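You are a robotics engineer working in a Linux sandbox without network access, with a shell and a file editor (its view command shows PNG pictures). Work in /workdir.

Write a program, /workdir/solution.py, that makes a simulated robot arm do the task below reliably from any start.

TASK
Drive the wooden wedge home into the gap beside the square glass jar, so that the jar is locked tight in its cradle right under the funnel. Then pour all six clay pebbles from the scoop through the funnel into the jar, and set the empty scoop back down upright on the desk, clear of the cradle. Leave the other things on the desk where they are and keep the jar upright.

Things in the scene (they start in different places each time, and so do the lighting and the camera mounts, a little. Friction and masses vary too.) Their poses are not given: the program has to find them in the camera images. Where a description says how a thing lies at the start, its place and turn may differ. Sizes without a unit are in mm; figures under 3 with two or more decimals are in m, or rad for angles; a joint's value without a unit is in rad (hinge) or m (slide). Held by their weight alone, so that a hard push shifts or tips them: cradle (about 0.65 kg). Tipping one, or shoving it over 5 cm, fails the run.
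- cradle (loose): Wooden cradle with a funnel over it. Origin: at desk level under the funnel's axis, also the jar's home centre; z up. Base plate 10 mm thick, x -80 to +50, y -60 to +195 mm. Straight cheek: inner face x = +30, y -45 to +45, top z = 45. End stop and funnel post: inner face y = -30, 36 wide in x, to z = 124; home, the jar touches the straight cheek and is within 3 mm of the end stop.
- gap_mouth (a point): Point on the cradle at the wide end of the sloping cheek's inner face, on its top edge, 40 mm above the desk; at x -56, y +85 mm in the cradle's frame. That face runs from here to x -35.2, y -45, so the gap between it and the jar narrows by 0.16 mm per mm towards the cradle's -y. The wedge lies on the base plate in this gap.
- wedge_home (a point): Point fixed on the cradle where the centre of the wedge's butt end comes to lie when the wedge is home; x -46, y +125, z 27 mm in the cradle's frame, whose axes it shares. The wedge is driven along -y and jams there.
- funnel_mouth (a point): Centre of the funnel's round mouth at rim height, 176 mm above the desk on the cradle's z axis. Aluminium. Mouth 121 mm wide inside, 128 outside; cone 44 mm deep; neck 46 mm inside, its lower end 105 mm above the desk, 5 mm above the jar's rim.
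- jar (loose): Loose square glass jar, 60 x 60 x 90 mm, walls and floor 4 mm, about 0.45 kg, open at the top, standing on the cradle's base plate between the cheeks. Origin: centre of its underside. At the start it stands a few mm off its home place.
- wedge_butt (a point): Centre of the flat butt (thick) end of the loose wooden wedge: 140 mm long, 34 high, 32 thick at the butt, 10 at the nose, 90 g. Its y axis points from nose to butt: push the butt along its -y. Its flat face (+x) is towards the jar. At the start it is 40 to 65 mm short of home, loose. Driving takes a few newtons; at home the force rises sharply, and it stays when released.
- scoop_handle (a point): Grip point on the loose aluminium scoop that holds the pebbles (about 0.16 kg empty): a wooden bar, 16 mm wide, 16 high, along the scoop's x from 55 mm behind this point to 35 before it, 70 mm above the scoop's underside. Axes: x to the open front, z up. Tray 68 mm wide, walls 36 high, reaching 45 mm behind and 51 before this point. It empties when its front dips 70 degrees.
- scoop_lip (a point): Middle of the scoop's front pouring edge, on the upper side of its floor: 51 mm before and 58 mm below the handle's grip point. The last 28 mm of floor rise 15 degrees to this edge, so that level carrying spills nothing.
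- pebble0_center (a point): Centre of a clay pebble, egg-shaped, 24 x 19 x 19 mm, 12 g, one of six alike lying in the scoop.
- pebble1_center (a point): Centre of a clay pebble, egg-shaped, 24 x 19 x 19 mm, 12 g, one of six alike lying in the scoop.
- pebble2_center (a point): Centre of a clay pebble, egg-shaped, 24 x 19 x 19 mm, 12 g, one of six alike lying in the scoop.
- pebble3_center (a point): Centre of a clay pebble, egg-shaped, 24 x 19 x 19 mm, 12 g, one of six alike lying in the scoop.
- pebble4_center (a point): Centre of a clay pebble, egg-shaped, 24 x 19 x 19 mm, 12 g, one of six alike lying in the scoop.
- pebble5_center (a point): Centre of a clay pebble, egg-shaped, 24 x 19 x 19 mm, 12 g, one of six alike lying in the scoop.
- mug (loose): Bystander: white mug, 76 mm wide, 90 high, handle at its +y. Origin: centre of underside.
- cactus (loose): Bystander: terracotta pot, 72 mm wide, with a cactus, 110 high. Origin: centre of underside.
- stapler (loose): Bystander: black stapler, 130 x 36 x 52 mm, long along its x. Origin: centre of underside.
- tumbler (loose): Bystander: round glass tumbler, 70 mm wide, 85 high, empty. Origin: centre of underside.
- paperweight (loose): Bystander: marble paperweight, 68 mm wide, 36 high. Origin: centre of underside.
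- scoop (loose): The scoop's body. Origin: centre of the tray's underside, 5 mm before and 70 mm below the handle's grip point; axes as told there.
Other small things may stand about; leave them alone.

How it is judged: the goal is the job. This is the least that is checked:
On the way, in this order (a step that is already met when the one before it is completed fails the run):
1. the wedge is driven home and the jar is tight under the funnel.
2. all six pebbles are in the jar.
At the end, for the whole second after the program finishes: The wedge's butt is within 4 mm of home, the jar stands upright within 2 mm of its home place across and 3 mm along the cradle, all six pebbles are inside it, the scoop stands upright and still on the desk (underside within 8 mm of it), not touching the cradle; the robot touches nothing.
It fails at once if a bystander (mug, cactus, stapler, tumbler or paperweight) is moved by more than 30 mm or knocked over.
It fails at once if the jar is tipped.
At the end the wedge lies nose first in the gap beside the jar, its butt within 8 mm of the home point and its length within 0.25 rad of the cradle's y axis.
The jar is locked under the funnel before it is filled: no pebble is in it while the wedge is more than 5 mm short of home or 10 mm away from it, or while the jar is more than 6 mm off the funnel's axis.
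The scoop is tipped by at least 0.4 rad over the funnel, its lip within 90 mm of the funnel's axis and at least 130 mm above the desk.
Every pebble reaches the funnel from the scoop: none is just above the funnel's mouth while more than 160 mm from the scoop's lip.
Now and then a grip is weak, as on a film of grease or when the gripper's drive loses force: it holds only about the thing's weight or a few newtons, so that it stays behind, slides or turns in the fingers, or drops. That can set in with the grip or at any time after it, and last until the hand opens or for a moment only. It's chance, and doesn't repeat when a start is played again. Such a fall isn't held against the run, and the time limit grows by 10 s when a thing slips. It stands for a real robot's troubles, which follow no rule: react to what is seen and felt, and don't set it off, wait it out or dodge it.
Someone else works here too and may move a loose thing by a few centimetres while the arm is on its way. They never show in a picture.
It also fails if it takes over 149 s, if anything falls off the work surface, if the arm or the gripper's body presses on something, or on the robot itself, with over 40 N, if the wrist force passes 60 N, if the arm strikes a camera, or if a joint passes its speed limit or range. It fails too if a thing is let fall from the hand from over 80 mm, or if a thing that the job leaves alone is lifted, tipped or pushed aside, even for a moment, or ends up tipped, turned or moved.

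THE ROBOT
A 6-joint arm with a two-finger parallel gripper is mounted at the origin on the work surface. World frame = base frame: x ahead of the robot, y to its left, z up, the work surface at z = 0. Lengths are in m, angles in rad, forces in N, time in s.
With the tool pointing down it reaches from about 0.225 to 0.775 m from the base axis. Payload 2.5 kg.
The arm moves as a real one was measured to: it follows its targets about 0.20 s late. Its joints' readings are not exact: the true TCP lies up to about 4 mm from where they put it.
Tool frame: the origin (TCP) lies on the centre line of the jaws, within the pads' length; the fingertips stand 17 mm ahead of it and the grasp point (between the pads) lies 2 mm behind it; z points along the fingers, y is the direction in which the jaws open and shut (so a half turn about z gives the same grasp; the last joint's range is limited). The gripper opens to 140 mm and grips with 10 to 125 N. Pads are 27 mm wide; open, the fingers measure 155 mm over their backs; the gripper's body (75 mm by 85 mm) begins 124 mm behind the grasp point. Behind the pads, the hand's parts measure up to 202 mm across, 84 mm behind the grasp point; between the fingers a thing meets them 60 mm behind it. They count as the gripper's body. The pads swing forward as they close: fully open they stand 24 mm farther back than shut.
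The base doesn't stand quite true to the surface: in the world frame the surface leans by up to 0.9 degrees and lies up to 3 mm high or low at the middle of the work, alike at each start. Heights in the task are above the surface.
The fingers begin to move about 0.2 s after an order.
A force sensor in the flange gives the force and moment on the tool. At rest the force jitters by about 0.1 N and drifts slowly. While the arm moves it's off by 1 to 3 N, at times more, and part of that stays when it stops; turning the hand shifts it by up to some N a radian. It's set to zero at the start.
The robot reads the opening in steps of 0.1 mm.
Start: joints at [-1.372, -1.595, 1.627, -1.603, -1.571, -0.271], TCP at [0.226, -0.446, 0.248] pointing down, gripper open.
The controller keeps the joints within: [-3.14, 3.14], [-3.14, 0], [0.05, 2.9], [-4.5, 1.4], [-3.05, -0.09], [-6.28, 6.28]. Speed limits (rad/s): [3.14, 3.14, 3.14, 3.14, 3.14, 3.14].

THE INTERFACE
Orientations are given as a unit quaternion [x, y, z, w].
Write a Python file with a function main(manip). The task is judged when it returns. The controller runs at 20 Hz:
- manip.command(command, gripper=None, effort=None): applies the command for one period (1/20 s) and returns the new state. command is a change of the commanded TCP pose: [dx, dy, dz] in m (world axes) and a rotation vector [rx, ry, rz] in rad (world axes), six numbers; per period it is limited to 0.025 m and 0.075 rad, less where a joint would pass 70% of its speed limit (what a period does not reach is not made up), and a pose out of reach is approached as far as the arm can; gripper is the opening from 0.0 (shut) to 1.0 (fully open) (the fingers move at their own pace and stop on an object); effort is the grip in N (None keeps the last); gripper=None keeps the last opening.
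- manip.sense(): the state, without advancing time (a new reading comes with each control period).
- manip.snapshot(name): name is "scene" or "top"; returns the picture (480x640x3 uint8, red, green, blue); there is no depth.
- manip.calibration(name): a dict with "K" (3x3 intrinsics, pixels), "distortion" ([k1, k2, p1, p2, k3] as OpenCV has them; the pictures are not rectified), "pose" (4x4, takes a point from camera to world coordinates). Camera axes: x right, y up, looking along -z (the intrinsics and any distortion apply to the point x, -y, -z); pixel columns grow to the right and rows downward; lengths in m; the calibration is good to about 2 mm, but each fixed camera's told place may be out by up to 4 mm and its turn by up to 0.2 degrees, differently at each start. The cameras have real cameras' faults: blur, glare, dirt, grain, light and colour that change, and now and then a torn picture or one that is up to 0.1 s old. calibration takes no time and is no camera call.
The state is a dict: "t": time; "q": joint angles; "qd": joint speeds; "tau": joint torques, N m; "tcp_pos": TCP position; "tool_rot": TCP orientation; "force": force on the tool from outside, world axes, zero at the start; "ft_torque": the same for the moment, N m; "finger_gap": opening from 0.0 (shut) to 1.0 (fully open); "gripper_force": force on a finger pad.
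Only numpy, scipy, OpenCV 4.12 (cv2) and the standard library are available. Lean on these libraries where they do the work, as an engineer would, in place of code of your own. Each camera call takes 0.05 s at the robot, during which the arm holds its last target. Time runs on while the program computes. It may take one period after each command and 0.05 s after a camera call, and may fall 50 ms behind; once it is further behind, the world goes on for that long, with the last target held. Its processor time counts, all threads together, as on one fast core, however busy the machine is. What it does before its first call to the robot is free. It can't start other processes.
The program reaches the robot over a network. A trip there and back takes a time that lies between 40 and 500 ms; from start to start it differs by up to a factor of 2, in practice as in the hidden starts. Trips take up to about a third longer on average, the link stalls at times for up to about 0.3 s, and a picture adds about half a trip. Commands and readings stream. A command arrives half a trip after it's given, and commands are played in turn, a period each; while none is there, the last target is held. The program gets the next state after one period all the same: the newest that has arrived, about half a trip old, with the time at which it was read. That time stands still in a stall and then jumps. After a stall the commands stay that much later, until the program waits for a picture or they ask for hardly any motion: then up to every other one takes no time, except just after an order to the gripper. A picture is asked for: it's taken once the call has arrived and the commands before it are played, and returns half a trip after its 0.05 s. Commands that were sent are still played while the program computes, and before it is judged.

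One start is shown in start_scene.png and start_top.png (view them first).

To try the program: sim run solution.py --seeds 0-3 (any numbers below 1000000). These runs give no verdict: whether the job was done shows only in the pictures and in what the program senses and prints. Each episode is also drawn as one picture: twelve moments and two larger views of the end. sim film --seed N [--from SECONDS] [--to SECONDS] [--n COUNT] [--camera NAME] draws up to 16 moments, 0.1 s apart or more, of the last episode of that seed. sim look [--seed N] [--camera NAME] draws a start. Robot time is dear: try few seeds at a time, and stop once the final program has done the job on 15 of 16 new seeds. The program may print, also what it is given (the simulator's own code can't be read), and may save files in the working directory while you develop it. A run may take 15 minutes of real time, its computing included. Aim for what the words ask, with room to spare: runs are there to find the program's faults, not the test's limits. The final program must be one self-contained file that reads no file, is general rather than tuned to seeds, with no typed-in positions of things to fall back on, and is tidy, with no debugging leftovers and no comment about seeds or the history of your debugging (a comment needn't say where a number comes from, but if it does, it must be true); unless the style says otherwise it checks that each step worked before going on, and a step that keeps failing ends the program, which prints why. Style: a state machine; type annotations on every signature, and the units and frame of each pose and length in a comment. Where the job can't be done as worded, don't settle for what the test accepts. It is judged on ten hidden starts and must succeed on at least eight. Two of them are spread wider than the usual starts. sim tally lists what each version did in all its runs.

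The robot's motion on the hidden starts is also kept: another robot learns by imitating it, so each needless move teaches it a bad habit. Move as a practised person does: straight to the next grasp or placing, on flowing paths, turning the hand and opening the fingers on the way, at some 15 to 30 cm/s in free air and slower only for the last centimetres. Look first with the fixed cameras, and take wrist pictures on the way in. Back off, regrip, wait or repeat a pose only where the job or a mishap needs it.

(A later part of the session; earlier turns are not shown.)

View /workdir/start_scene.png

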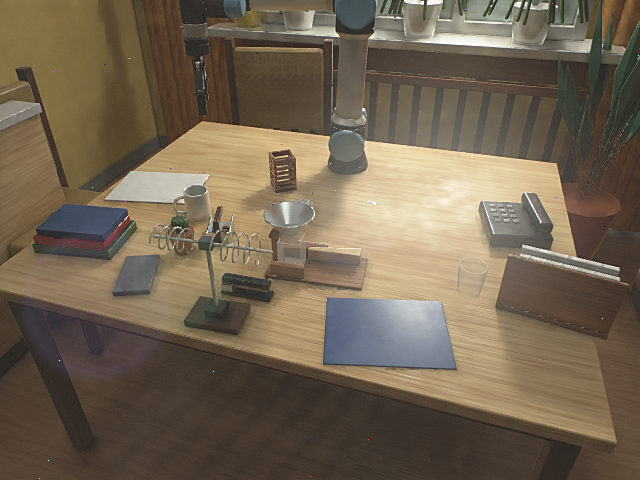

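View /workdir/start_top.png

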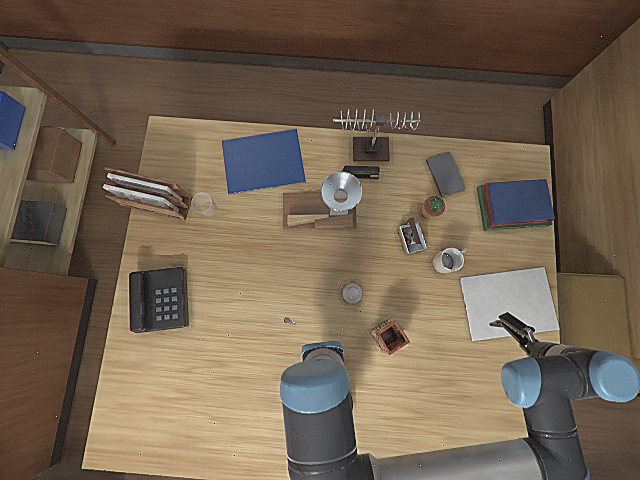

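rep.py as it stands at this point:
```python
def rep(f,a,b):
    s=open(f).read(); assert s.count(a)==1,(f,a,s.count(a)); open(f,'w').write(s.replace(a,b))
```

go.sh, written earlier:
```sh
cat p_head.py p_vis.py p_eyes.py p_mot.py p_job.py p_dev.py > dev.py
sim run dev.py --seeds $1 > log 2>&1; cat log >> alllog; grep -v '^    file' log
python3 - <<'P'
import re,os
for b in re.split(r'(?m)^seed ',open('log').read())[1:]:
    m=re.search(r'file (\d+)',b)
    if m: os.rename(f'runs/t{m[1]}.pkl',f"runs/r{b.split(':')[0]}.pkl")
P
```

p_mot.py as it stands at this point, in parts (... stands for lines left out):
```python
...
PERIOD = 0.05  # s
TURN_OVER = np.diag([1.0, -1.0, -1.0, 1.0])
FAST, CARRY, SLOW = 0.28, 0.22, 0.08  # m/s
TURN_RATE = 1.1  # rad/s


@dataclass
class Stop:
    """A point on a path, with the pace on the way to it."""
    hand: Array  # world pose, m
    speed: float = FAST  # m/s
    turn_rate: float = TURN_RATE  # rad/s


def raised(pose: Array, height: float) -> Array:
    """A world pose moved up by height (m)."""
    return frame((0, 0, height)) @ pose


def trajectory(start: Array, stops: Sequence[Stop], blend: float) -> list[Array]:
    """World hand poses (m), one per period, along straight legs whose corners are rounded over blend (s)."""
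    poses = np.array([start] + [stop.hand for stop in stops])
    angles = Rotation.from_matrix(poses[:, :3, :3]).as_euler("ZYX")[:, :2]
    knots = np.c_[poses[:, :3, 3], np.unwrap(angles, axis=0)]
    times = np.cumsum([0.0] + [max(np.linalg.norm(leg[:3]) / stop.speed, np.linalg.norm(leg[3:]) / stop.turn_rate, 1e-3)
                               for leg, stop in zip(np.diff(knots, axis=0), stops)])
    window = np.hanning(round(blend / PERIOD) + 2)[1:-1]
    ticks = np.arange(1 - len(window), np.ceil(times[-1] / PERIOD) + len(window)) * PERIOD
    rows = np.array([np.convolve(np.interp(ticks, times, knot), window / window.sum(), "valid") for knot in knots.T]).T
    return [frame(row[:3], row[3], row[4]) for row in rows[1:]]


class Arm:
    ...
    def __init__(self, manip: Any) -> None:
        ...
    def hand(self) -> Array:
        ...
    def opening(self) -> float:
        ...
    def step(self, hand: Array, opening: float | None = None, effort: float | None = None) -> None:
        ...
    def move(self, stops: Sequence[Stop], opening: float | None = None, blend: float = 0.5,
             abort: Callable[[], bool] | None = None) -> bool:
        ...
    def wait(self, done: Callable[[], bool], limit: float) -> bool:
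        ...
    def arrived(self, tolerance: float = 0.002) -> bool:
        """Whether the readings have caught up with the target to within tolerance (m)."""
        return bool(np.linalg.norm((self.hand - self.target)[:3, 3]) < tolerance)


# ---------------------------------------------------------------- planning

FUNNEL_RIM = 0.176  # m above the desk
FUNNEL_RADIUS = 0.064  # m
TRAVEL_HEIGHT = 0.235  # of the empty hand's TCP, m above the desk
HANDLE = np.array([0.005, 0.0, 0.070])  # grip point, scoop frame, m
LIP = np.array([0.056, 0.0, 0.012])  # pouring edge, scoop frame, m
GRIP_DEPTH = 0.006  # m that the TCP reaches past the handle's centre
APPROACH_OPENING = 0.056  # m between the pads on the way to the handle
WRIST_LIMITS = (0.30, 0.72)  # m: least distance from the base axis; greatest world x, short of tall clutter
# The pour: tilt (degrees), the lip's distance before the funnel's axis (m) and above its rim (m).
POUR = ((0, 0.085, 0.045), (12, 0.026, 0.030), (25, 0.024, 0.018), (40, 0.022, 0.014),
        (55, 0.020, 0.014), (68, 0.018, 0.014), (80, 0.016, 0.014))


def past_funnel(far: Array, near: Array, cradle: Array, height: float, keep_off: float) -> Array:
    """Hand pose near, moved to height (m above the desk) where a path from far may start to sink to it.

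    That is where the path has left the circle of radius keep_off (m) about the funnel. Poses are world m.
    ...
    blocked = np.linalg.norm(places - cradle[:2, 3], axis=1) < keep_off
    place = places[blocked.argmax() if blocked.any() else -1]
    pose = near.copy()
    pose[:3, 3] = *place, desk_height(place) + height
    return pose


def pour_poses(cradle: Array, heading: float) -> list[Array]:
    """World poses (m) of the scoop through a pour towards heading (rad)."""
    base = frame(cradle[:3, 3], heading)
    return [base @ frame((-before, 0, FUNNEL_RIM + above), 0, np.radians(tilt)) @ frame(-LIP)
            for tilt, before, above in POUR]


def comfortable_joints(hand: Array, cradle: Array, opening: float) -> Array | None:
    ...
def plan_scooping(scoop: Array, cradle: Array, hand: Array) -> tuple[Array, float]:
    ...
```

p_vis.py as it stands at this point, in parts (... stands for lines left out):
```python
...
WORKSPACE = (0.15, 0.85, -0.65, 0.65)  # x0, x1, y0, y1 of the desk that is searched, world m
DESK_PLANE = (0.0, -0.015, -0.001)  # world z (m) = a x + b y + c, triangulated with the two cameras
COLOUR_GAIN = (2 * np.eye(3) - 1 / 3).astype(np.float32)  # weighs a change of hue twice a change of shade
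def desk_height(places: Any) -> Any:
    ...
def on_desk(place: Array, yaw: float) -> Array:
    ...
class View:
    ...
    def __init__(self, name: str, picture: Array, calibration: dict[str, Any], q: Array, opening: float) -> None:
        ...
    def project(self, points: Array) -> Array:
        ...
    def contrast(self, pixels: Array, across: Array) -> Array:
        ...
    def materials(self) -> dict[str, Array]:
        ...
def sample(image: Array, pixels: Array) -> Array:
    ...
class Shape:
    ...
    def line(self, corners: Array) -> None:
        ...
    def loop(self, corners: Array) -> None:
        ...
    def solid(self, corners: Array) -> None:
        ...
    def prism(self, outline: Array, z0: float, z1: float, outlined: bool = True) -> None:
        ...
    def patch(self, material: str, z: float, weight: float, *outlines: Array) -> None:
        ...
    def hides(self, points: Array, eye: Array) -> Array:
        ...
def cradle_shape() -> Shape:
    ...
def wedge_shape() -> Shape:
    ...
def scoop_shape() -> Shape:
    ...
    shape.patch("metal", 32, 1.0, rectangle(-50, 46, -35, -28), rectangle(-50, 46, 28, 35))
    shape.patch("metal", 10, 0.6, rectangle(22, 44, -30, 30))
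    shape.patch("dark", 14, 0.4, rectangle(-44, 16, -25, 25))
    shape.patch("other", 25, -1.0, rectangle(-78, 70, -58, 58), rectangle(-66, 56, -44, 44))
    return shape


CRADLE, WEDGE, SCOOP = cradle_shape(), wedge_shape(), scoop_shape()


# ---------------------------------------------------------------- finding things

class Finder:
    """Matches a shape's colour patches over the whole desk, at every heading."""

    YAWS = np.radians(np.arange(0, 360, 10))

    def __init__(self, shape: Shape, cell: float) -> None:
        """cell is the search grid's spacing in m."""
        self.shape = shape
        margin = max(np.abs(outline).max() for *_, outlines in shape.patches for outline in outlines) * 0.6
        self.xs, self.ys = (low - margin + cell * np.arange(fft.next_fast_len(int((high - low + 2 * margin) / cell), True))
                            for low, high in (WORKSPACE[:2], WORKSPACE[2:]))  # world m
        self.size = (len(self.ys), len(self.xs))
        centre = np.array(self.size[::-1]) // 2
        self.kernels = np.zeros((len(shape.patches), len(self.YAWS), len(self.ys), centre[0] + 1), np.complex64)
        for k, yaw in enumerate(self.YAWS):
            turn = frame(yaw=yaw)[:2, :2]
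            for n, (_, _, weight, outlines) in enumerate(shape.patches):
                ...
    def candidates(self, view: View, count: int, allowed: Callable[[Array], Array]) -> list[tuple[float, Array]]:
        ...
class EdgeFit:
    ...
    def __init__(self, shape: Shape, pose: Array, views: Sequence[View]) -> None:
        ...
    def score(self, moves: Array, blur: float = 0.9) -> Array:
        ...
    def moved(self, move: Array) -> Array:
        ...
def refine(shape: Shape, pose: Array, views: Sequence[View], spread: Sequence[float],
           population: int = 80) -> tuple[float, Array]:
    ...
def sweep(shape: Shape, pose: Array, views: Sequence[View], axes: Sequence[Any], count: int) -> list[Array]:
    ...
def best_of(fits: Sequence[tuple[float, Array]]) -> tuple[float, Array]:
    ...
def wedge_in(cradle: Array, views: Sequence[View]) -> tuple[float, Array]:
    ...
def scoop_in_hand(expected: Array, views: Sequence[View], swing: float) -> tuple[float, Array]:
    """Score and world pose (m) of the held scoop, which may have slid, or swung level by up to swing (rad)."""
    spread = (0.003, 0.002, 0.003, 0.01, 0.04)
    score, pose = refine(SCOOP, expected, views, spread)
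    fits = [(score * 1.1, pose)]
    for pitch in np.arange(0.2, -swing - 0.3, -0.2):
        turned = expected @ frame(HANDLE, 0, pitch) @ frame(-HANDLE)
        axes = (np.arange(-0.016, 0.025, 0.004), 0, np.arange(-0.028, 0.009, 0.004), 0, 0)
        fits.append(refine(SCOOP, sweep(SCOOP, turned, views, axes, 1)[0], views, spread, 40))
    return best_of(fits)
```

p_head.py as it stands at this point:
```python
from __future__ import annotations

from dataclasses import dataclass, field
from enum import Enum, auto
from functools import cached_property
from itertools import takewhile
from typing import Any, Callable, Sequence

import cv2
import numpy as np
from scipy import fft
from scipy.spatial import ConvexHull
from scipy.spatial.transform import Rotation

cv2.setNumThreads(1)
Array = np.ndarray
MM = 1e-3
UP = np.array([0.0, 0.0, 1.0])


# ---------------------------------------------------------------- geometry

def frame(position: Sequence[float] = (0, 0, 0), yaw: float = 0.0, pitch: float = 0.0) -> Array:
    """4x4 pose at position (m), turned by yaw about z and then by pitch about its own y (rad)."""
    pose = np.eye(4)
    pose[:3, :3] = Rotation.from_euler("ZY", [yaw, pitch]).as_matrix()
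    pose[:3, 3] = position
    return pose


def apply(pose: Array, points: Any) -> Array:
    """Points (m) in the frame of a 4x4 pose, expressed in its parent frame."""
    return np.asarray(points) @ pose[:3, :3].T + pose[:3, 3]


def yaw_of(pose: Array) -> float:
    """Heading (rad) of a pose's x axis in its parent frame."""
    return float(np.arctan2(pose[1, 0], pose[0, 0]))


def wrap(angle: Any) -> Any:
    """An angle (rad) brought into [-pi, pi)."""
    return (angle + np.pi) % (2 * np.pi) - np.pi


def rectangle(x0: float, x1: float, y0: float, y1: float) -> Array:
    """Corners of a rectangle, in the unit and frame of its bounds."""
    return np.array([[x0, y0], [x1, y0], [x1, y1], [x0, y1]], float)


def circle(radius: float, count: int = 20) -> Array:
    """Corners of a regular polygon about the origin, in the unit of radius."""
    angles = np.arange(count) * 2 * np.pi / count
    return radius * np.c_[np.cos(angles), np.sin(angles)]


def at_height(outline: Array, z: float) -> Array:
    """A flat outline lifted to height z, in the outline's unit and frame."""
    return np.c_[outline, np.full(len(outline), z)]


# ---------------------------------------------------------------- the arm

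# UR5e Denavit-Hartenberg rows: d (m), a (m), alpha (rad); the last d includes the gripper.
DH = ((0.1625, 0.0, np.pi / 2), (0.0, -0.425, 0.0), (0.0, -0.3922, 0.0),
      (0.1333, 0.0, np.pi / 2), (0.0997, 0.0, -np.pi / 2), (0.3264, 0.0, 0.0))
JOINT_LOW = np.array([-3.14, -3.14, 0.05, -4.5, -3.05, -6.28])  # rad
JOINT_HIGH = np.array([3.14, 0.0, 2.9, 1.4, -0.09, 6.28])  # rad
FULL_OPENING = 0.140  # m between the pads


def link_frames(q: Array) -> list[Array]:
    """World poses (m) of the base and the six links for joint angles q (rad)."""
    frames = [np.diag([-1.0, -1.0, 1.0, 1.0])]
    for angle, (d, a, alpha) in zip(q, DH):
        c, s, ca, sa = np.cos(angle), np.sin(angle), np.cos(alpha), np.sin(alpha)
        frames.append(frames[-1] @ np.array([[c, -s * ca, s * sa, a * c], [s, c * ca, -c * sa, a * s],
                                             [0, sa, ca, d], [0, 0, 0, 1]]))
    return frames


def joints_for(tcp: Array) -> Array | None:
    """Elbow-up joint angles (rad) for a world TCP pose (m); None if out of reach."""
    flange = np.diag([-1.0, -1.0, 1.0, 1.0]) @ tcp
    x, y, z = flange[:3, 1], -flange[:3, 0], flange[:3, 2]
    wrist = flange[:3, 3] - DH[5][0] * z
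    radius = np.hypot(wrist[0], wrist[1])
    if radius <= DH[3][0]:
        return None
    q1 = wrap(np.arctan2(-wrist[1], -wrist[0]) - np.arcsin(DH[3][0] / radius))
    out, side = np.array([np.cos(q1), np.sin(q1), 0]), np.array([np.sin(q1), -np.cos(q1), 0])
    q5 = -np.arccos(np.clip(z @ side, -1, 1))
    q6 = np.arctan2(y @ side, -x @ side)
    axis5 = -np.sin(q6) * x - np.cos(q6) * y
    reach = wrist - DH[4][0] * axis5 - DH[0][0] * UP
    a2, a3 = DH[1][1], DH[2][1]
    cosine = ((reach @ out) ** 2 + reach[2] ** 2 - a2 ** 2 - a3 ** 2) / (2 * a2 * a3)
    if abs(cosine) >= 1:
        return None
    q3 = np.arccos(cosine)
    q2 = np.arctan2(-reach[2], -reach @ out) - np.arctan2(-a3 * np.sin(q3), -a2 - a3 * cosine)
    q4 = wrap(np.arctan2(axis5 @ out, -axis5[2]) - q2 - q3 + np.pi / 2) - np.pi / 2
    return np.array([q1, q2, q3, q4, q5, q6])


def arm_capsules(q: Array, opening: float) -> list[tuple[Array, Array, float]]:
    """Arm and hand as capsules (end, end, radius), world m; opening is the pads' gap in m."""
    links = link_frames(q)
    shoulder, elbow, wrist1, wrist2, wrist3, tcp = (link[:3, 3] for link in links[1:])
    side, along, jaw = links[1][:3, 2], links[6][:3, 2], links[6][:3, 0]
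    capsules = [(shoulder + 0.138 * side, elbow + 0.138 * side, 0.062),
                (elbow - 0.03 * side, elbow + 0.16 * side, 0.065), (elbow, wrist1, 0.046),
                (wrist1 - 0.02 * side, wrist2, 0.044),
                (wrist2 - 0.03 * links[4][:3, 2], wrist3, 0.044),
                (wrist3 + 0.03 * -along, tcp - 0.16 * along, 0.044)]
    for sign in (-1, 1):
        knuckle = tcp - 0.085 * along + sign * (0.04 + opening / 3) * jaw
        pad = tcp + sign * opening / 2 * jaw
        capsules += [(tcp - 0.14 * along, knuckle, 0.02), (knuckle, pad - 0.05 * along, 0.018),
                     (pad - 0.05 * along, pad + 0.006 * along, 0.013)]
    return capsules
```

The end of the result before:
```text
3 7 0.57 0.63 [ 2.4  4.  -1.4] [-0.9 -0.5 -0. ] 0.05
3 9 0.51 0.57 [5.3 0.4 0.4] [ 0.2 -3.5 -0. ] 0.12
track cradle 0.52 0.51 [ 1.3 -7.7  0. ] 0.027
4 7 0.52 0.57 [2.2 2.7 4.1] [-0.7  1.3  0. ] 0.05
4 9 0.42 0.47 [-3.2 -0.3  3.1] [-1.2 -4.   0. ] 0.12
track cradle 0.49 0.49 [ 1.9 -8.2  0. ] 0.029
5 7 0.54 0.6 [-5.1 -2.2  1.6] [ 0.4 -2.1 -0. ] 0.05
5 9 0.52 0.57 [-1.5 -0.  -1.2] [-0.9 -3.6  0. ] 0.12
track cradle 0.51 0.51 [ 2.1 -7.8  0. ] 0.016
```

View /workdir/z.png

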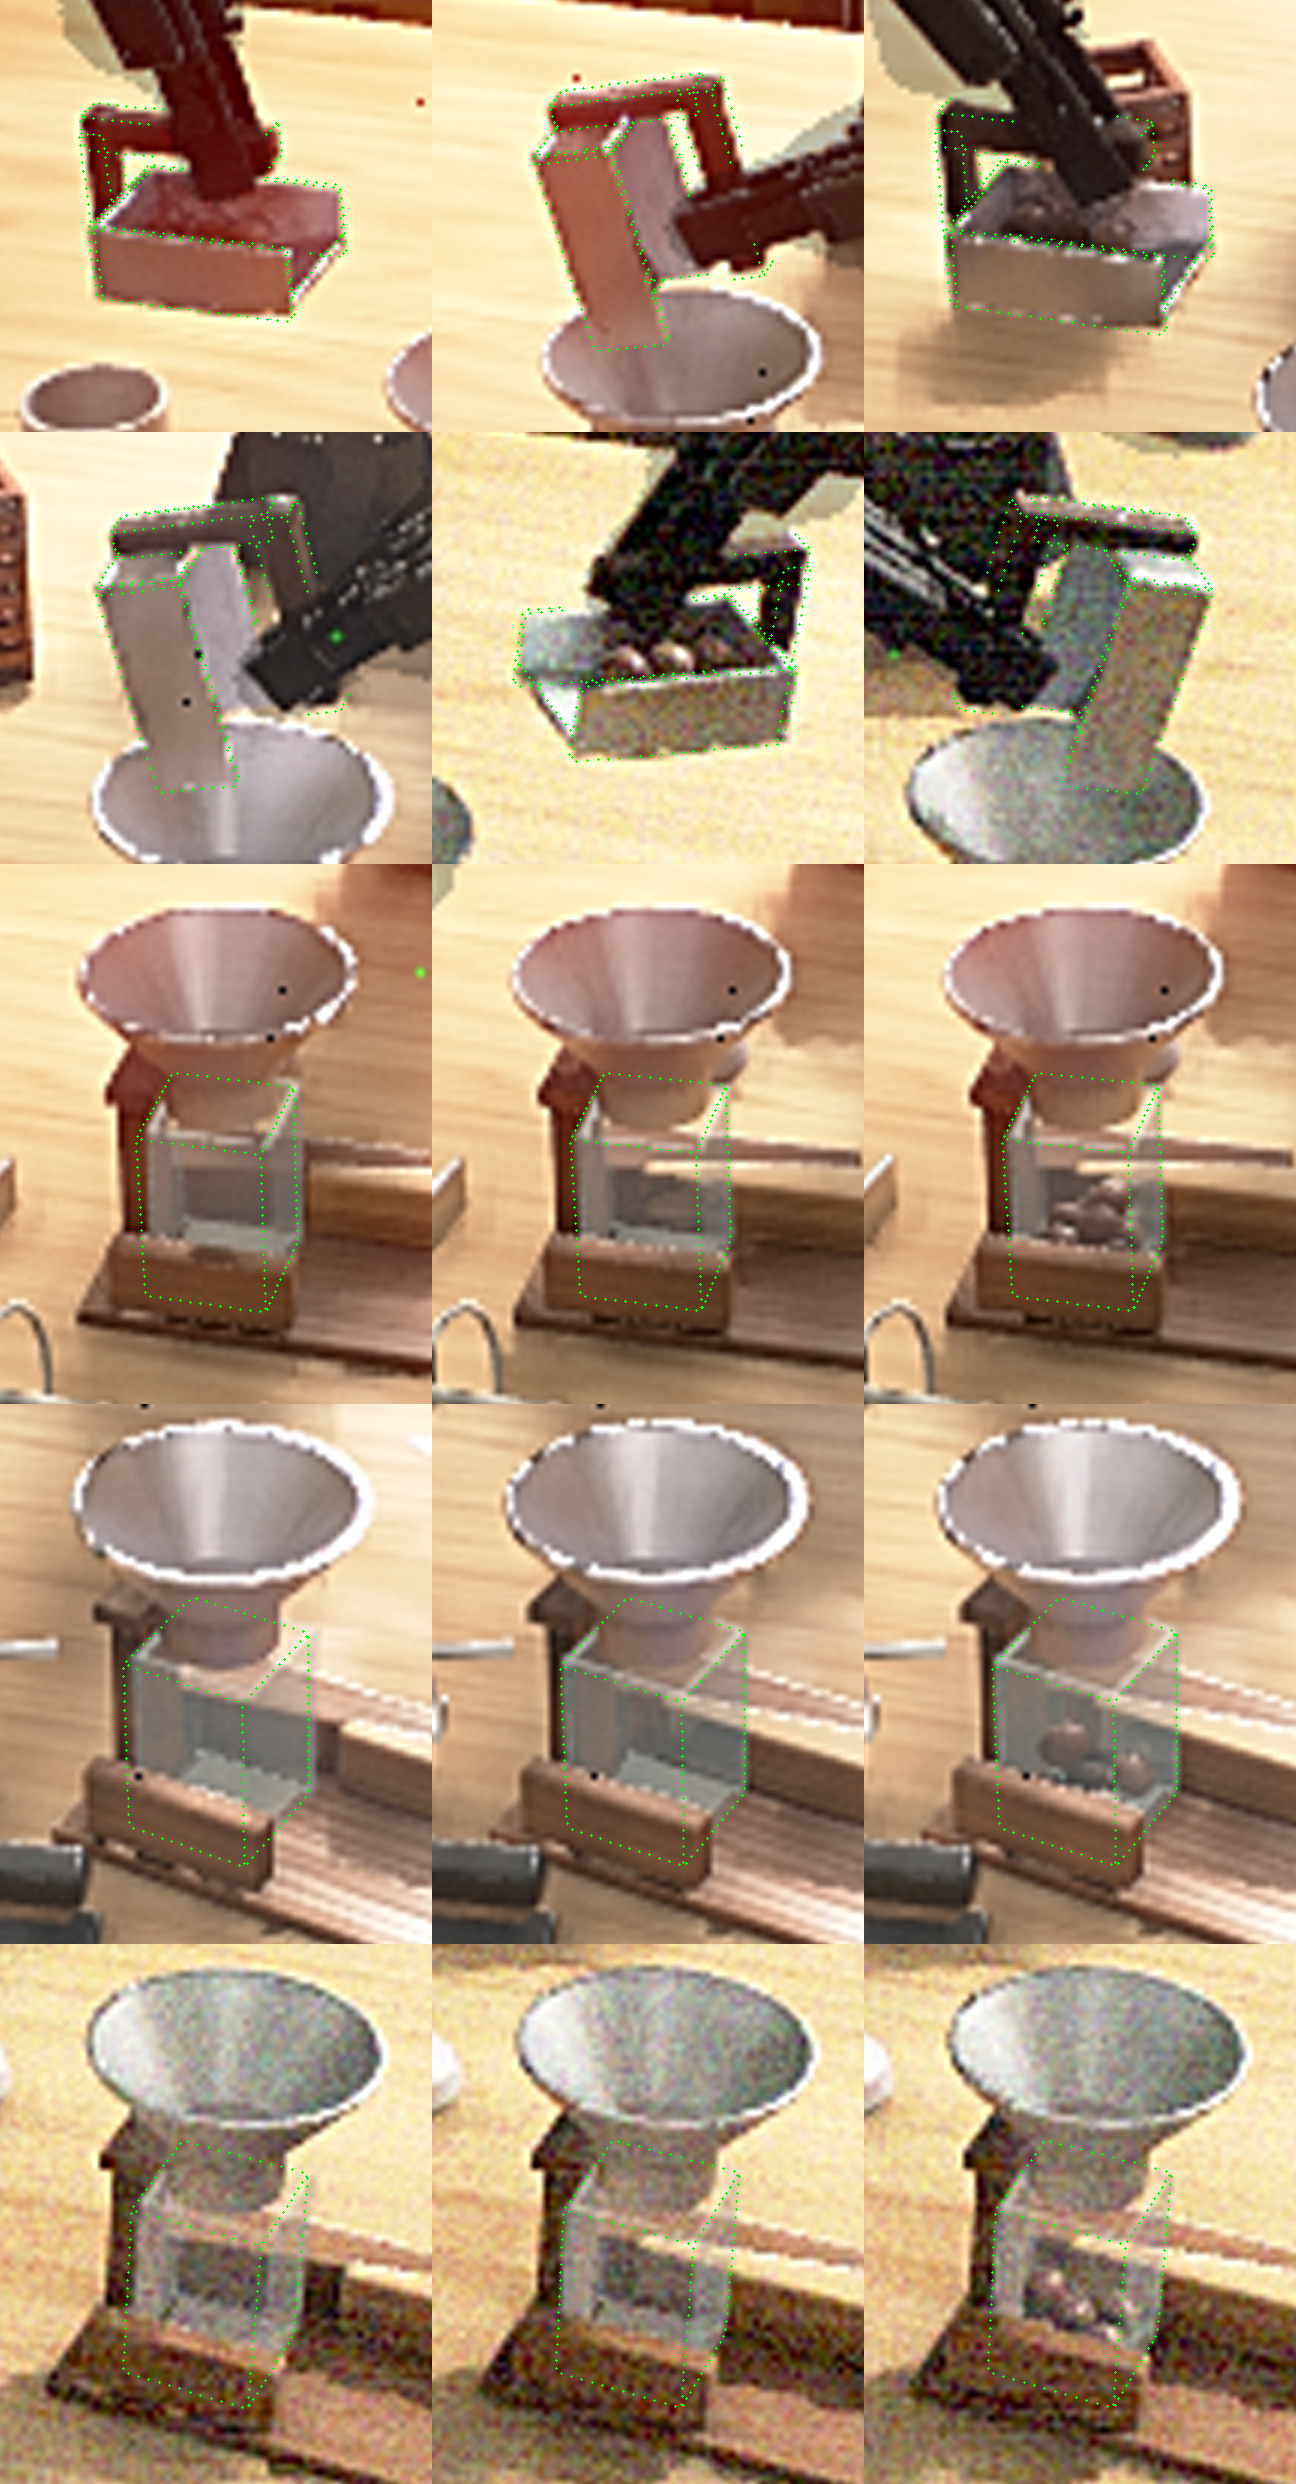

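```bash
cd /workdir; python3 - <<'E'
from rep import rep
rep('p_mot.py',"""HANDLE = np.array([0.005, 0.0, 0.070])  # grip point, scoop frame, m
LIP = np.array([0.056, 0.0, 0.012])  # pouring edge, scoop frame, m
""","")
rep('p_mot.py',"""FUNNEL_RIM = 0.176  # m above the desk
FUNNEL_RADIUS = 0.064  # m
""","")
rep('p_vis.py',"""CRADLE, WEDGE, SCOOP = cradle_shape(), wedge_shape(), scoop_shape()
""","""CRADLE, WEDGE, SCOOP = cradle_shape(), wedge_shape(), scoop_shape()
FUNNEL_RIM, FUNNEL_RADIUS = 0.176, 0.064  # m above the desk, m
BUTT_HOME = np.array([-0.046, 0.125])  # x, y of the driven wedge's butt, cradle frame, m
HANDLE = np.array([-0.005, 0.0, 0.070])  # grip point, scoop frame, m
LIP = np.array([0.046, 0.0, 0.012])  # pouring edge, scoop frame, m


def swung(scoop: Array, pitch: float) -> Array:
    \"\"\"A scoop's pose (m) after its front has dipped by pitch (rad) about the grip point.\"\"\"
    return scoop @ frame(HANDLE, 0, pitch) @ frame(-HANDLE)


def dip_of(scoop: Array) -> float:
    \"\"\"How far (rad) the x axis of a pose points below its parent's x-y plane.\"\"\"
    return float(-np.arcsin(scoop[2, 0]))
""")
rep('p_vis.py',"""        turned = expected @ frame(HANDLE, 0, pitch) @ frame(-HANDLE)
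""","")
rep('p_vis.py',"sweep(SCOOP, turned,","sweep(SCOOP, swung(expected, pitch),")
rep('p_vis.py',"fits = [(score * 1.1, pose)]","fits = [(score + 0.04, pose)]  # favoured, as a slip is rare")
rep('p_mot.py',"""(12, 0.026, 0.030), (25, 0.024, 0.018), (40, 0.022, 0.014),
        (55, 0.020, 0.014), (68, 0.018, 0.014), (80, 0.016, 0.014))""","""(12, 0.028, 0.030), (25, 0.026, 0.018), (40, 0.025, 0.014),
        (55, 0.023, 0.014), (68, 0.021, 0.014), (80, 0.019, 0.014))""")
rep('p_mot.py',"""    turn_rate: float = TURN_RATE  # rad/s
""","""    turn_rate: float = TURN_RATE  # rad/s
    opening: float | None = None  # gap (m) that the pads take on the way
    effort: float | None = None  # grip (N) from here on
""")
rep('p_mot.py','''-> list[Array]:
    """World hand poses (m), one per period, along straight legs whose corners are rounded over blend (s)."""''','''-> list[tuple[int, Array]]:
    """Leg number and world hand pose (m) for each period, along straight legs with corners rounded over blend (s)."""''')
rep('p_mot.py',"""    return [frame(row[:3], row[3], row[4]) for row in rows[1:]]""","""    legs = np.searchsorted(times[1:-1], ticks[len(window) // 2:])
    return [(int(leg), frame(row[:3], row[3], row[4])) for leg, row in zip(legs[1:], rows[1:])]""")
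s=open('p_mot.py').read();a=s.index("    def move(");b=s.index("    def wait(")
s=s[:a]+'''    def move(self, stops: Sequence[Stop], blend: float = 0.5, abort: Callable[[], bool] | None = None) -> int:
        """Follow a path with corners rounded over blend (s); the number of stops passed before abort, if any."""
        ordered = -1
        for leg, hand in trajectory(self.target, stops, blend):
            self.step(hand, *((stops[leg].opening, stops[leg].effort) if leg != ordered else ()))
            ordered = leg
            if abort is not None and abort():
                return leg
        return len(stops)

'''+s[b:]
open('p_mot.py','w').write(s)
rep('p_mot.py','''def pour_poses(''','''def pusher(cradle: Array, butt_y: float, height: float = PUSH_HEIGHT) -> Array:
    """World hand pose (m) whose shut pads touch the wedge's butt when that is at butt_y (cradle frame, m)."""
    butt_x = BUTT_HOME[0] - CHEEK_SLOPE * np.clip(butt_y - BUTT_HOME[1], 0, 0.05)
    return cradle @ frame((butt_x, butt_y + PAD_WIDTH / 2, height), -np.pi / 2)


def pour_poses(''')
rep('p_mot.py',"GRIP_DEPTH =","""PUSH_HEIGHT = 0.041  # of the TCP while driving the wedge, m above the desk
PAD_WIDTH = 0.027  # m
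CHEEK_SLOPE = 0.16  # m across the cradle per m along it
GRIP_DEPTH =""")
E
cat > p_job.py <<'E'
# ---------------------------------------------------------------- the job

class State(Enum):
    SURVEY = auto()
    REACH_WEDGE = auto()
    DRIVE_WEDGE = auto()
    REACH_SCOOP = auto()
    GRIP = auto()
    CARRY = auto()
    POUR = auto()
    SET_DOWN = auto()
    LOST_SCOOP = auto()
    INSPECT = auto()
    DONE = auto()


class Job:
    """The state machine: each state is the method of the same name, which returns the next state."""

    MAX_VISITS = 4
    GRIP_FORCE, LANDING_GRIP = 30.0, 10.0  # N; the light grip lets the desk level the scoop in the fingers
    JAM_FORCE = 4.0  # N on the wedge that marks its home
    SENSOR_TO_BUTT = 0.235  # m from the flange down to the contact with the wedge
    HOVER = 0.085  # m above the grip from which the scoop is checked
    CLEAR_OF_CLUTTER = 0.14  # m of lift that takes the scoop over the things around it

    def __init__(self, manip: Any) -> None:
        self.eyes = Eyes(manip)
        self.arm = Arm(manip)
        self.aside = self.arm.target  # world hand pose (m) that leaves both cameras a free view
        self.cradle = np.eye(4)  # world pose, m
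        self.scoop = np.eye(4)  # world pose on the desk, m
        self.butt_y = 0.0  # the wedge's butt along the cradle's y, m
        self.hold = np.eye(4)  # hand pose in the scoop's frame, m
        self.heading = 0.0  # of the pour, world rad
        self.trail: list[Array] = []  # world poses (m) that the held scoop has passed
        self.driven = self.poured = False

    def run(self) -> None:
        """Step through the states until the job is done; raises Failure if a state keeps coming back."""
        state, visits = State.SURVEY, Counter()
        while state is not State.DONE:
            visits[state] += 1
            if visits[state] > self.MAX_VISITS:
                raise Failure(f"{state.name} did not lead on after {self.MAX_VISITS} tries")
            log(state.name)
            state = getattr(self, state.name.lower())()

    def travel(self, goal: Array, keep_off: float, opening: float, first: Sequence[Stop] = ()) -> None:
        """Take the empty hand to a world pose (m), high within keep_off (m) of the funnel, pads at opening (m)."""
        start = first[-1].hand if first else self.arm.target
        stops = list(first)
        if np.linalg.norm((goal - start)[:2, 3]) > 0.07:
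            if start[2, 3] < TRAVEL_HEIGHT - 0.02:
                stops.append(Stop(past_funnel(goal, start, self.cradle, TRAVEL_HEIGHT, 0.19)))
            stops.append(Stop(past_funnel(start, goal, self.cradle, TRAVEL_HEIGHT, keep_off), opening=opening))
        self.arm.move(stops + [Stop(goal, opening=opening)])

    def survey(self) -> State:
        """Find the cradle, the wedge and the scoop with the arm out of the way."""
        if not np.allclose(self.arm.target, self.aside):
            self.travel(self.aside, 0.19, APPROACH_OPENING)
        found = self.eyes.survey()
        if found is None:
            print("The cradle or the upright scoop was not seen")
            return State.SURVEY
        self.cradle, self.scoop, views = found
        self.butt_y = wedge_in(self.cradle, views)[1][1, 3]
        log('cradle', self.cradle[:3,3].round(3), round(yaw_of(self.cradle),2), 'scoop', self.scoop[:3,3].round(3), round(yaw_of(self.scoop),2), 'butt', round(self.butt_y,4))
        if self.poured:
            return State.INSPECT
        return State.REACH_SCOOP if self.driven else State.REACH_WEDGE

    def reach_wedge(self) -> State:
        """Hover behind the wedge with shut fingers and check that nothing has moved."""
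        self.travel(pusher(self.cradle, self.butt_y + 0.02, 0.12), 0.17, 0.0)
        views = self.eyes.look(["scene"])
        cradle = self.eyes.track("cradle", self.cradle, views)
        if cradle is None:
            return State.SURVEY
        if moved_apart(cradle, self.cradle):
            self.cradle = cradle
        self.butt_y = max(self.butt_y, wedge_in(cradle, views)[1][1, 3])
        return State.DRIVE_WEDGE

    def drive_wedge(self) -> State:
        """Push the butt along the sloping cheek, creeping at the end until the force shows that it has jammed."""
        arm, behind, home = self.arm, self.butt_y + 0.018, BUTT_HOME[1]
        idle = arm.state["ft_torque"].copy()

        def jammed() -> bool:
            # The moment is a far steadier measure of a push at the fingertips than the force is.
            push = (arm.state["ft_torque"] - idle) @ self.cradle[:3, 0] / self.SENSOR_TO_BUTT
            short = (arm.hand - pusher(self.cradle, home))[:3, 3] @ self.cradle[:3, 1]
            return bool(push > 5 * self.JAM_FORCE or (push > self.JAM_FORCE and short < 0.005))

        arm.move([Stop(pusher(self.cradle, behind, 0.075), 0.2), Stop(pusher(self.cradle, behind), SLOW),
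                  Stop(pusher(self.cradle, home + 0.012), 0.06), Stop(pusher(self.cradle, home + 0.002), 0.025),
                  Stop(pusher(self.cradle, home - 0.014), 0.006)], blend=0.3, abort=jammed)
        log('jam', jammed(), round(apply(np.linalg.inv(self.cradle), arm.target[:3,3])[1]-.0135-home,4), round((arm.state["ft_torque"] - idle) @ self.cradle[:3, 0] / self.SENSOR_TO_BUTT,1))
        self.driven = True
        return State.REACH_SCOOP

    def reach_scoop(self) -> State:
        """Hover over the scoop's handle; check there that the wedge is home and where the scoop now is."""
        arm, first = self.arm, []
        if arm.target[2, 3] < self.cradle[2, 3] + PUSH_HEIGHT + 0.005:
            back = frame(self.cradle[:3, 1] * 0.010) @ arm.target
            first = [Stop(raised(back, 0.006), SLOW), Stop(raised(back, 0.10))]
        self.hold, self.heading = plan_scooping(self.scoop, self.cradle, arm.target)
        log('plan', round(np.degrees(np.arccos(self.hold[2,2]))), round(np.degrees(self.heading)))
        self.travel(raised(self.scoop @ self.hold, self.HOVER), 0.19, APPROACH_OPENING, first)
        views = self.eyes.look()
        cradle, scoop = self.eyes.track("cradle", self.cradle, views), self.eyes.track("scoop", self.scoop, views)
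        if cradle is None or scoop is None:
            return State.SURVEY
        self.cradle = cradle
        self.butt_y = wedge_in(cradle, views)[1][1, 3]
        log('butt', round(self.butt_y,4))
        if self.butt_y > BUTT_HOME[1] + 0.004:
            print("The wedge is short of home")
            self.driven = False
            return State.REACH_WEDGE
        if moved_apart(scoop, self.scoop):
            self.scoop = scoop
            self.hold, self.heading = plan_scooping(scoop, cradle, arm.target)
        return State.GRIP

    def holding(self) -> bool:
        """Whether the pads' gap is that of the 16 mm handle."""
        return 0.011 < self.arm.opening < 0.021

    def slipping(self) -> bool:
        """Whether the handle has left the pads or they have lost their force."""
        return not self.holding() or self.arm.state["gripper_force"] < self.GRIP_FORCE / 2

    def grip(self) -> State:
        """Lower the fingers astride the handle and close them."""
        arm, goal = self.arm, self.scoop @ self.hold
        above = [Stop(raised(goal, self.HOVER))] if moved_apart(arm.target, goal) else []
        arm.move(above + [Stop(raised(goal, 0.035), 0.2), Stop(goal, SLOW)], blend=0.3)
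        arm.step(goal, 0.0, self.GRIP_FORCE)
        if arm.wait(lambda: not self.slipping(), 1.8):
            return State.CARRY
        print("The grip on the handle is not firm")
        self.let_go(self.HOVER)
        return State.REACH_SCOOP

    def let_go(self, lift: float) -> None:
        """Open the fingers and raise the hand by lift (m)."""
        self.arm.step(self.arm.target, APPROACH_OPENING)
        self.arm.wait(lambda: self.arm.opening > 0.020, 1.5)
        self.arm.move([Stop(raised(self.arm.target, lift))])

    def convey(self, legs: Sequence[tuple[Array, float, float]]) -> bool:
        """Move the held scoop through (world pose in m, m/s, rad/s); False if the grip fails on the way."""
        passed = self.arm.move([Stop(pose @ self.hold, speed, rate) for pose, speed, rate in legs], abort=self.slipping)
        self.trail += [pose for pose, _, _ in legs[:passed]]
        return passed == len(legs) and not self.slipping()

    def check_hold(self, views: Sequence[View], swing: float) -> tuple[float, float]:
        """Update the hold from the views; how far the scoop has slid (m) and turned (rad), swing at most."""
        expected = self.arm.target @ np.linalg.inv(self.hold)
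        score, seen = scoop_in_hand(expected, views, swing)
        change = np.linalg.inv(expected) @ seen
        slide, turn = (apply(change, HANDLE) - HANDLE) * (1, 0, 1), dip_of(change)
        log('hold', round(score,2), (slide*1e3).round(1), round(np.degrees(turn),1))
        if score < Eyes.GOOD_FIT:
            return 0.0, 0.0
        if np.linalg.norm(slide) < 0.009:  # within the cameras' own error
            slide[:] = 0
        self.hold = np.linalg.inv(swung(frame(slide), turn)) @ self.hold
        return float(np.linalg.norm(slide)), turn

    def carry(self) -> State:
        """Lift the scoop and bring it level to the funnel's side; check the hold and the funnel's place."""
        beside = pour_poses(self.cradle, self.heading)[0]
        lifted = raised(self.scoop, self.CLEAR_OF_CLUTTER)
        high = past_funnel(beside, self.scoop, self.cradle, beside[2, 3] - self.cradle[2, 3], 0.17)
        high[:3, :3] = Slerp([0, 1], Rotation.from_matrix([lifted[:3, :3], beside[:3, :3]]))(0.15).as_matrix()
        self.trail = []
        if not self.convey([(raised(self.scoop, 0.02), SLOW, TURN_RATE)]
                           + [(pose, CARRY, TURN_RATE) for pose in (lifted, high, beside)]):
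            return State.SET_DOWN
        views = self.eyes.look(["scene"])
        cradle = self.eyes.track("cradle", self.cradle, views)
        if cradle is not None and moved_apart(cradle, self.cradle):
            self.cradle = cradle
        slide, turn = self.check_hold(views, 0.3)
        if cradle is None or slide > 0 or abs(turn) > 0.15:
            print("The scoop has shifted in the fingers, or the funnel was not seen")
            return State.SET_DOWN
        return State.POUR

    def pour(self) -> State:
        """Tip the scoop about its lip, slowly while the pebbles roll so that they do not jam the neck."""
        poses = pour_poses(self.cradle, self.heading)[1:]
        if self.convey([(pose, 0.12, rate) for pose, rate in zip(poses, POUR_RATES)]):
            turn = self.check_hold(self.eyes.look(["scene"]), 1.4)[1]
            self.poured = dip_of(poses[-1]) + turn > np.radians(70)
        return State.SET_DOWN

    def set_down(self) -> State:
        """Level the scoop and take it back the way it came, to the spot where it stood."""
        arm = self.arm
        if not self.holding():
            return State.LOST_SCOOP
        dip = dip_of(arm.target @ np.linalg.inv(self.hold))
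        back = [Stop(pose @ self.hold, CARRY, 0.9 if dip_of(pose) > 0.01 else TURN_RATE)
                for pose in reversed(self.trail[1:]) if dip_of(pose) < max(dip - 0.05, 0.01)]
        rest = self.scoop @ self.hold
        back += [Stop(raised(rest, 0.02), 0.18), Stop(raised(rest, -0.001), 0.04, effort=self.LANDING_GRIP)]
        if arm.move(back, abort=lambda: not self.holding()) < len(back):
            return State.LOST_SCOOP
        arm.wait(lambda: arm.arrived(0.005), 0.5)
        self.let_go(0.13 if self.poured else self.HOVER)
        return State.INSPECT if self.poured else State.REACH_SCOOP

    def lost_scoop(self) -> State:
        """The scoop has left the fingers: look for it where it stood if it hardly rose, else all over."""
        print("The scoop slipped out of the fingers")
        stayed = len(self.trail) < 2
        self.arm.move([Stop(raised(self.arm.target, 0.03), opening=APPROACH_OPENING)])
        return State.REACH_SCOOP if stayed else State.SURVEY

    def inspect(self) -> State:
        """Check the outcome in a last pair of pictures."""
        views = self.eyes.look()
        cradle, scoop = self.eyes.track("cradle", self.cradle, views), self.eyes.track("scoop", self.scoop, views)
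        if cradle is None or scoop is None:
            return State.SURVEY
        log('end', (wedge_in(cradle, views)[1][:2,3]*1e3).round(1))
        return State.DONE


def main(manip: Any) -> None:
    """Wedge the jar under the funnel, pour the pebbles into it and put the scoop down."""
    try:
        Job(manip).run()
        print("Done")
    except Failure as failure:
        print(f"Stopped: {failure}")
E
python3 - <<'E'
from rep import rep
rep('p_head.py',"import Rotation","import Rotation, Slerp")
rep('p_head.py',"from dataclasses","from collections import Counter\nfrom dataclasses")
rep('p_head.py',"def rectangle(",'''def moved_apart(a: Array, b: Array) -> bool:
    """Whether two world poses (m) differ on the desk by more than a fit's own scatter."""
    return bool(np.linalg.norm((a - b)[:2, 3]) > 0.004 or abs(wrap(yaw_of(a) - yaw_of(b))) > 0.06)


def rectangle(''')
rep('p_mot.py',"(80, 0.019, 0.014))\n","(80, 0.019, 0.014))\nPOUR_RATES = (0.6, 0.3, 0.25, 0.25, 0.45, 0.6)  # rad/s from each of these to the next\n")
E
bash go.sh 6-13
```

```text
seed 6: stopped at 25.57 s: the force at the wrist passed 60 N (25.57 s, 0.62 s of it while the program computed)
  peaks (forces smoothed over 0.04 s; joint_speed as a share of its limit): {'wrist_N': 60.0, 'joint_speed': 0.38}
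  printed:
    0.0 SURVEY
    1.4 cradle [ 0.621  0.206 -0.004] 0.24 scoop [ 0.474 -0.355  0.004] -0.21 butt 0.1763
    1.4 REACH_WEDGE
    5.8 track cradle 0.52 0.5 [ 0.2 -0.4  0. ] -0.018
    5.8 DRIVE_WEDGE
    9.6 jam True -0.0073 4.1
    9.6 REACH_SCOOP
    9.6 plan 15 105
    14.6 track cradle 0.51 0.5 [ 2.1 -3.2  0. ] 0.012
    14.6 track scoop 0.44 0.46 [-2.1 -0.5  0. ] -0.021
    14.6 butt 0.1245
    14.6 GRIP
    16.5 CARRY
    20.7 track cradle 0.51 0.5 [-0.  -0.2  0. ] -0.012
    20.7 hold 0.52 [-8.9  0.   5. ] -0.4
    The scoop has shifted in the fingers, or the funnel was not seen
    20.7 SET_DOWN
seed 7: stopped at 30.73 s: the force at the wrist passed 60 N (30.73 s, 0.91 s of it while the program computed)
  peaks (forces smoothed over 0.04 s; joint_speed as a share of its limit): {'wrist_N': 60.6, 'joint_speed': 0.33}
  printed:
    0.0 SURVEY
    1.3 cradle [ 0.489  0.071 -0.002] -0.19 scoop [ 0.486 -0.215  0.002] -2.26 butt 0.1745
    1.3 REACH_WEDGE
    5.5 track cradle 0.52 0.49 [ 0.5 -0.3  0. ] 0.001
    5.5 DRIVE_WEDGE
    10.1 jam True -0.0132 4.0
    10.1 REACH_SCOOP
    10.2 plan 30 285
    14.3 track cradle 0.52 0.5 [ 0.1 -8.6  0. ] 0.025
    14.4 track scoop 0.45 0.46 [0.3 0.6 0. ] -0.007
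    14.4 butt 0.1224
    14.4 GRIP
    16.1 CARRY
    16.4 SET_DOWN
    19.2 REACH_SCOOP
    19.3 plan 30 285
    20.9 track cradle 0.51 0.5 [-0.   0.1  0. ] -0.0
    20.9 track scoop 0.44 0.46 [ 4.3 -0.3  0. ] -0.022
    21.0 butt 0.1223
    21.1 GRIP
    22.8 CARRY
    26.6 track cradle 0.52 0.49 [ 0.6 -3.7  0. ] 0.013
    26.7 hold 0.54 [12.5  0.   5.7] -0.1
    The scoop has shifted in the fingers, or the funnel was not seen
    26.7 SET_DOWN
seed 8: ran (37.29 s, 0.88 s of it while the program computed)
  peaks (forces smoothed over 0.04 s; joint_speed as a share of its limit): {'wrist_N': 19.77, 'joint_speed': 0.35}
  printed:
    0.0 SURVEY
    1.6 cradle [ 0.596  0.252 -0.005] 0.17 scoop [ 0.542 -0.08   0.   ] -2.41 butt 0.1772
    1.6 REACH_WEDGE
    6.4 track cradle 0.47 0.47 [-0.3  0.7  0. ] 0.001
    6.4 DRIVE_WEDGE
    11.4 jam False -0.014 3.4
    11.4 REACH_SCOOP
    11.5 plan 30 105
    15.7 track cradle 0.49 0.49 [ 5.2 -9.9  0. ] 0.03
    15.7 track scoop 0.46 0.48 [1.9 1.8 0. ] -0.0
    15.7 butt 0.1246
    15.7 GRIP
    17.5 CARRY
    21.7 track cradle 0.49 0.47 [-3.  -1.5  0. ] -0.019
    21.8 hold 0.62 [4.6 0.  4.1] -1.1
    21.8 POUR
    27.3 hold 0.52 [ 1.3 -0.  -0. ] -2.7
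    27.3 SET_DOWN
    34.6 INSPECT
    35.8 track cradle 0.49 0.49 [0.3 0.3 0. ] 0.002
    35.8 track scoop 0.46 0.48 [3.4 1.1 0. ] -0.001
    35.8 end [-42.2 124.5]
    Done
seed 9: ran (34.98 s, 0.7 s of it while the program computed)
  peaks (forces smoothed over 0.04 s; joint_speed as a share of its limit): {'wrist_N': 14.37, 'joint_speed': 0.44}
  printed:
    0.0 SURVEY
    1.6 cradle [ 0.618  0.119 -0.003] 0.17 scoop [ 0.654 -0.185  0.002] 2.5 butt 0.1782
    1.6 REACH_WEDGE
    6.0 track cradle 0.47 0.48 [-0.2  0.5  0. ] -0.019
    6.0 DRIVE_WEDGE
    10.0 jam True -0.009 4.0
    10.0 REACH_SCOOP
    10.0 plan 0 90
    14.5 track cradle 0.5 0.49 [ 1.7 -3.   0. ] 0.011
    14.6 track scoop 0.47 0.46 [0.3 1.2 0. ] 0.022
    14.6 butt 0.1236
    14.6 GRIP
    16.4 CARRY
    19.7 track cradle 0.48 0.48 [-0.3  0.4  0. ] -0.014
    19.8 hold 0.6 [-0.7  0.  -0.6] -0.7
    19.8 POUR
    25.4 hold 0.54 [ 2.2  0.  -1. ] -2.5
    25.4 SET_DOWN
    31.9 INSPECT
    33.4 track cradle 0.49 0.49 [0.1 0.1 0. ] 0.002
    33.5 track scoop 0.45 0.46 [6.7 4.  0. ] -0.014
    33.5 end [-41.6 122.2]
    Done
seed 10: ran (37.48 s, 0.7 s of it while the program computed)
  peaks (forces smoothed over 0.04 s; joint_speed as a share of its limit): {'wrist_N': 23.32, 'joint_speed': 0.53}
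  printed:
    0.0 SURVEY
    1.8 cradle [ 0.557  0.042 -0.002] -0.23 scoop [ 0.5   -0.257  0.003] 2.59 butt 0.186
    1.8 REACH_WEDGE
    6.3 track cradle 0.49 0.49 [0.6 0.2 0. ] 0.009
    6.3 DRIVE_WEDGE
    11.4 jam False -0.014 3.8
    11.4 REACH_SCOOP
    11.5 plan 30 90
    16.2 track cradle 0.51 0.5 [-0.  -8.1  0. ] 0.047
    16.3 track scoop 0.49 0.49 [-1.6 -0.3  0. ] 0.009
    16.3 butt 0.1247
    16.3 GRIP
    18.2 CARRY
    21.6 track cradle 0.51 0.49 [0.6 0.3 0. ] -0.001
    21.7 hold 0.6 [-1.1  0.   1.7] -1.4
    21.7 POUR
    27.4 hold 0.47 [-0.6  0.   1.6] -3.1
    27.4 SET_DOWN
    34.2 INSPECT
    35.9 track cradle 0.52 0.5 [ 0.2 -0.1  0. ] 0.004
    35.9 track scoop 0.53 0.49 [4. 1. 0.] -0.019
    35.9 end [-46.7 125. ]
    Done
seed 11: ran (39.28 s, 0.72 s of it while the program computed)
  peaks (forces smoothed over 0.04 s; joint_speed as a share of its limit): {'wrist_N': 12.95, 'joint_speed': 0.34}
  printed:
    0.0 SURVEY
    1.8 cradle [ 0.533  0.166 -0.004] -0.3 scoop [ 0.602 -0.161  0.001] 0.07 butt 0.1804
    1.8 REACH_WEDGE
    6.7 track cradle 0.49 0.52 [ 0.2 -0.4  0. ] 0.008
    6.7 DRIVE_WEDGE
    11.8 jam False -0.014 3.2
    11.8 REACH_SCOOP
    11.8 plan 15 105
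    16.7 track cradle 0.47 0.52 [ 1.6 -9.6  0. ] 0.04
    16.8 track scoop 0.43 0.42 [2.3 2.  0. ] -0.004
    16.8 butt 0.1207
    16.8 GRIP
    18.7 CARRY
    22.8 track cradle 0.53 0.52 [-1.5 -4.5  0. ] 0.004
    22.9 hold 0.59 [2.3 0.  2.2] 2.6
    22.9 POUR
    28.6 hold 0.49 [-2.2 -0.  -0.1] -5.4
    28.6 SET_DOWN
    35.9 INSPECT
    37.6 track cradle 0.52 0.52 [0.5 0.5 0. ] 0.004
    37.7 track scoop 0.44 0.42 [3.1 1.4 0. ] 0.005
    37.7 end [-47.4 125.6]
    Done
seed 12: ran (49.32 s, 1.06 s of it while the program computed)
  peaks (forces smoothed over 0.04 s; joint_speed as a share of its limit): {'wrist_N': 20.48, 'joint_speed': 0.34}
  printed:
    0.0 SURVEY
    1.6 cradle [ 0.481  0.048 -0.002] -0.2 scoop [ 0.558 -0.097  0.   ] -2.76 butt 0.1831
    1.6 REACH_WEDGE
    5.8 track cradle 0.48 0.49 [0.  0.1 0. ] -0.004
    5.8 DRIVE_WEDGE
    10.9 jam False -0.014 3.7
    10.9 REACH_SCOOP
    11.0 plan 0 270
    15.2 track cradle 0.54 0.53 [ 0.5 -7.4  0. ] 0.02
    15.3 track scoop 0.44 0.47 [-2.1  1.1  0. ] -0.024
    15.3 butt 0.1258
    15.3 GRIP
    17.1 CARRY
    20.7 track cradle 0.49 0.49 [0.6 1.3 0. ] -0.007
    20.7 hold 0.48 [ 9.4  0.  -2.5] 0.0
    The scoop has shifted in the fingers, or the funnel was not seen
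    20.7 SET_DOWN
    25.9 REACH_SCOOP
    26.0 plan 0 270
    27.9 track cradle 0.52 0.53 [-0.1  0.1  0. ] -0.0
    27.9 track scoop 0.43 0.47 [5.5 6.1 0. ] -0.007
    27.9 butt 0.1254
    28.1 GRIP
    30.0 CARRY
    33.6 track cradle 0.5 0.49 [0.5 1.2 0. ] -0.008
    33.7 hold 0.47 [ 6.2  0.  -2.4] -0.6
    33.7 POUR
    39.4 hold 0.49 [ 1.7  0.  -5.8] -3.3
    39.4 SET_DOWN
    46.2 INSPECT
    47.8 track cradle 0.53 0.53 [ 0.1 -0.   0. ] 0.0
    47.8 track scoop 0.42 0.47 [3.1 4.7 0. ] 0.002
    47.8 end [-46.9 125.6]
    Done
seed 13: ran (33.4 s, 0.79 s of it while the program computed)
  peaks (forces smoothed over 0.04 s; joint_speed as a share of its limit): {'wrist_N': 13.43, 'joint_speed': 0.32}
  printed:
    0.0 SURVEY
    1.4 cradle [ 0.544  0.031 -0.002] -0.15 scoop [ 0.647 -0.242  0.003] 0.89 butt 0.1851
    1.4 REACH_WEDGE
    5.5 track cradle 0.5 0.51 [0.2 0.5 0. ] -0.006
    5.5 DRIVE_WEDGE
    9.9 jam True -0.0112 5.0
    9.9 REACH_SCOOP
    10.0 plan 15 90
    14.1 track cradle 0.52 0.53 [ 0.1 -4.8  0. ] 0.034
    14.2 track scoop 0.42 0.43 [-0.  -0.2  0. ] -0.0
    14.2 butt 0.1232
    14.2 GRIP
    16.0 CARRY
    18.9 track cradle 0.5 0.51 [0.3 2.3 0. ] -0.013
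    19.0 hold 0.55 [ 0.5 -0.  -0.7] 3.3
    19.0 POUR
    24.6 hold 0.52 [-2.  -0.  -0.6] -4.2
    24.6 SET_DOWN
    30.7 INSPECT
    31.9 track cradle 0.52 0.53 [0.1 0.7 0. ] 0.001
    31.9 track scoop 0.43 0.43 [0.3 0.4 0. ] 0.011
    31.9 end [-50.5 122.4]
    Done
seed 6 drawn, picture: /workdir/pics/film_43_6.png
seed 7 drawn, picture: /workdir/pics/film_43_7.png
seed 8 drawn, picture: /workdir/pics/film_43_8.png
seed 9 drawn, picture: /workdir/pics/film_43_9.png
seed 10 drawn, picture: /workdir/pics/film_43_10.png
seed 11 drawn, picture: /workdir/pics/film_43_11.png
seed 12 drawn, picture: /workdir/pics/film_43_12.png
seed 13 drawn, picture: /workdir/pics/film_43_13.png
8 run
```

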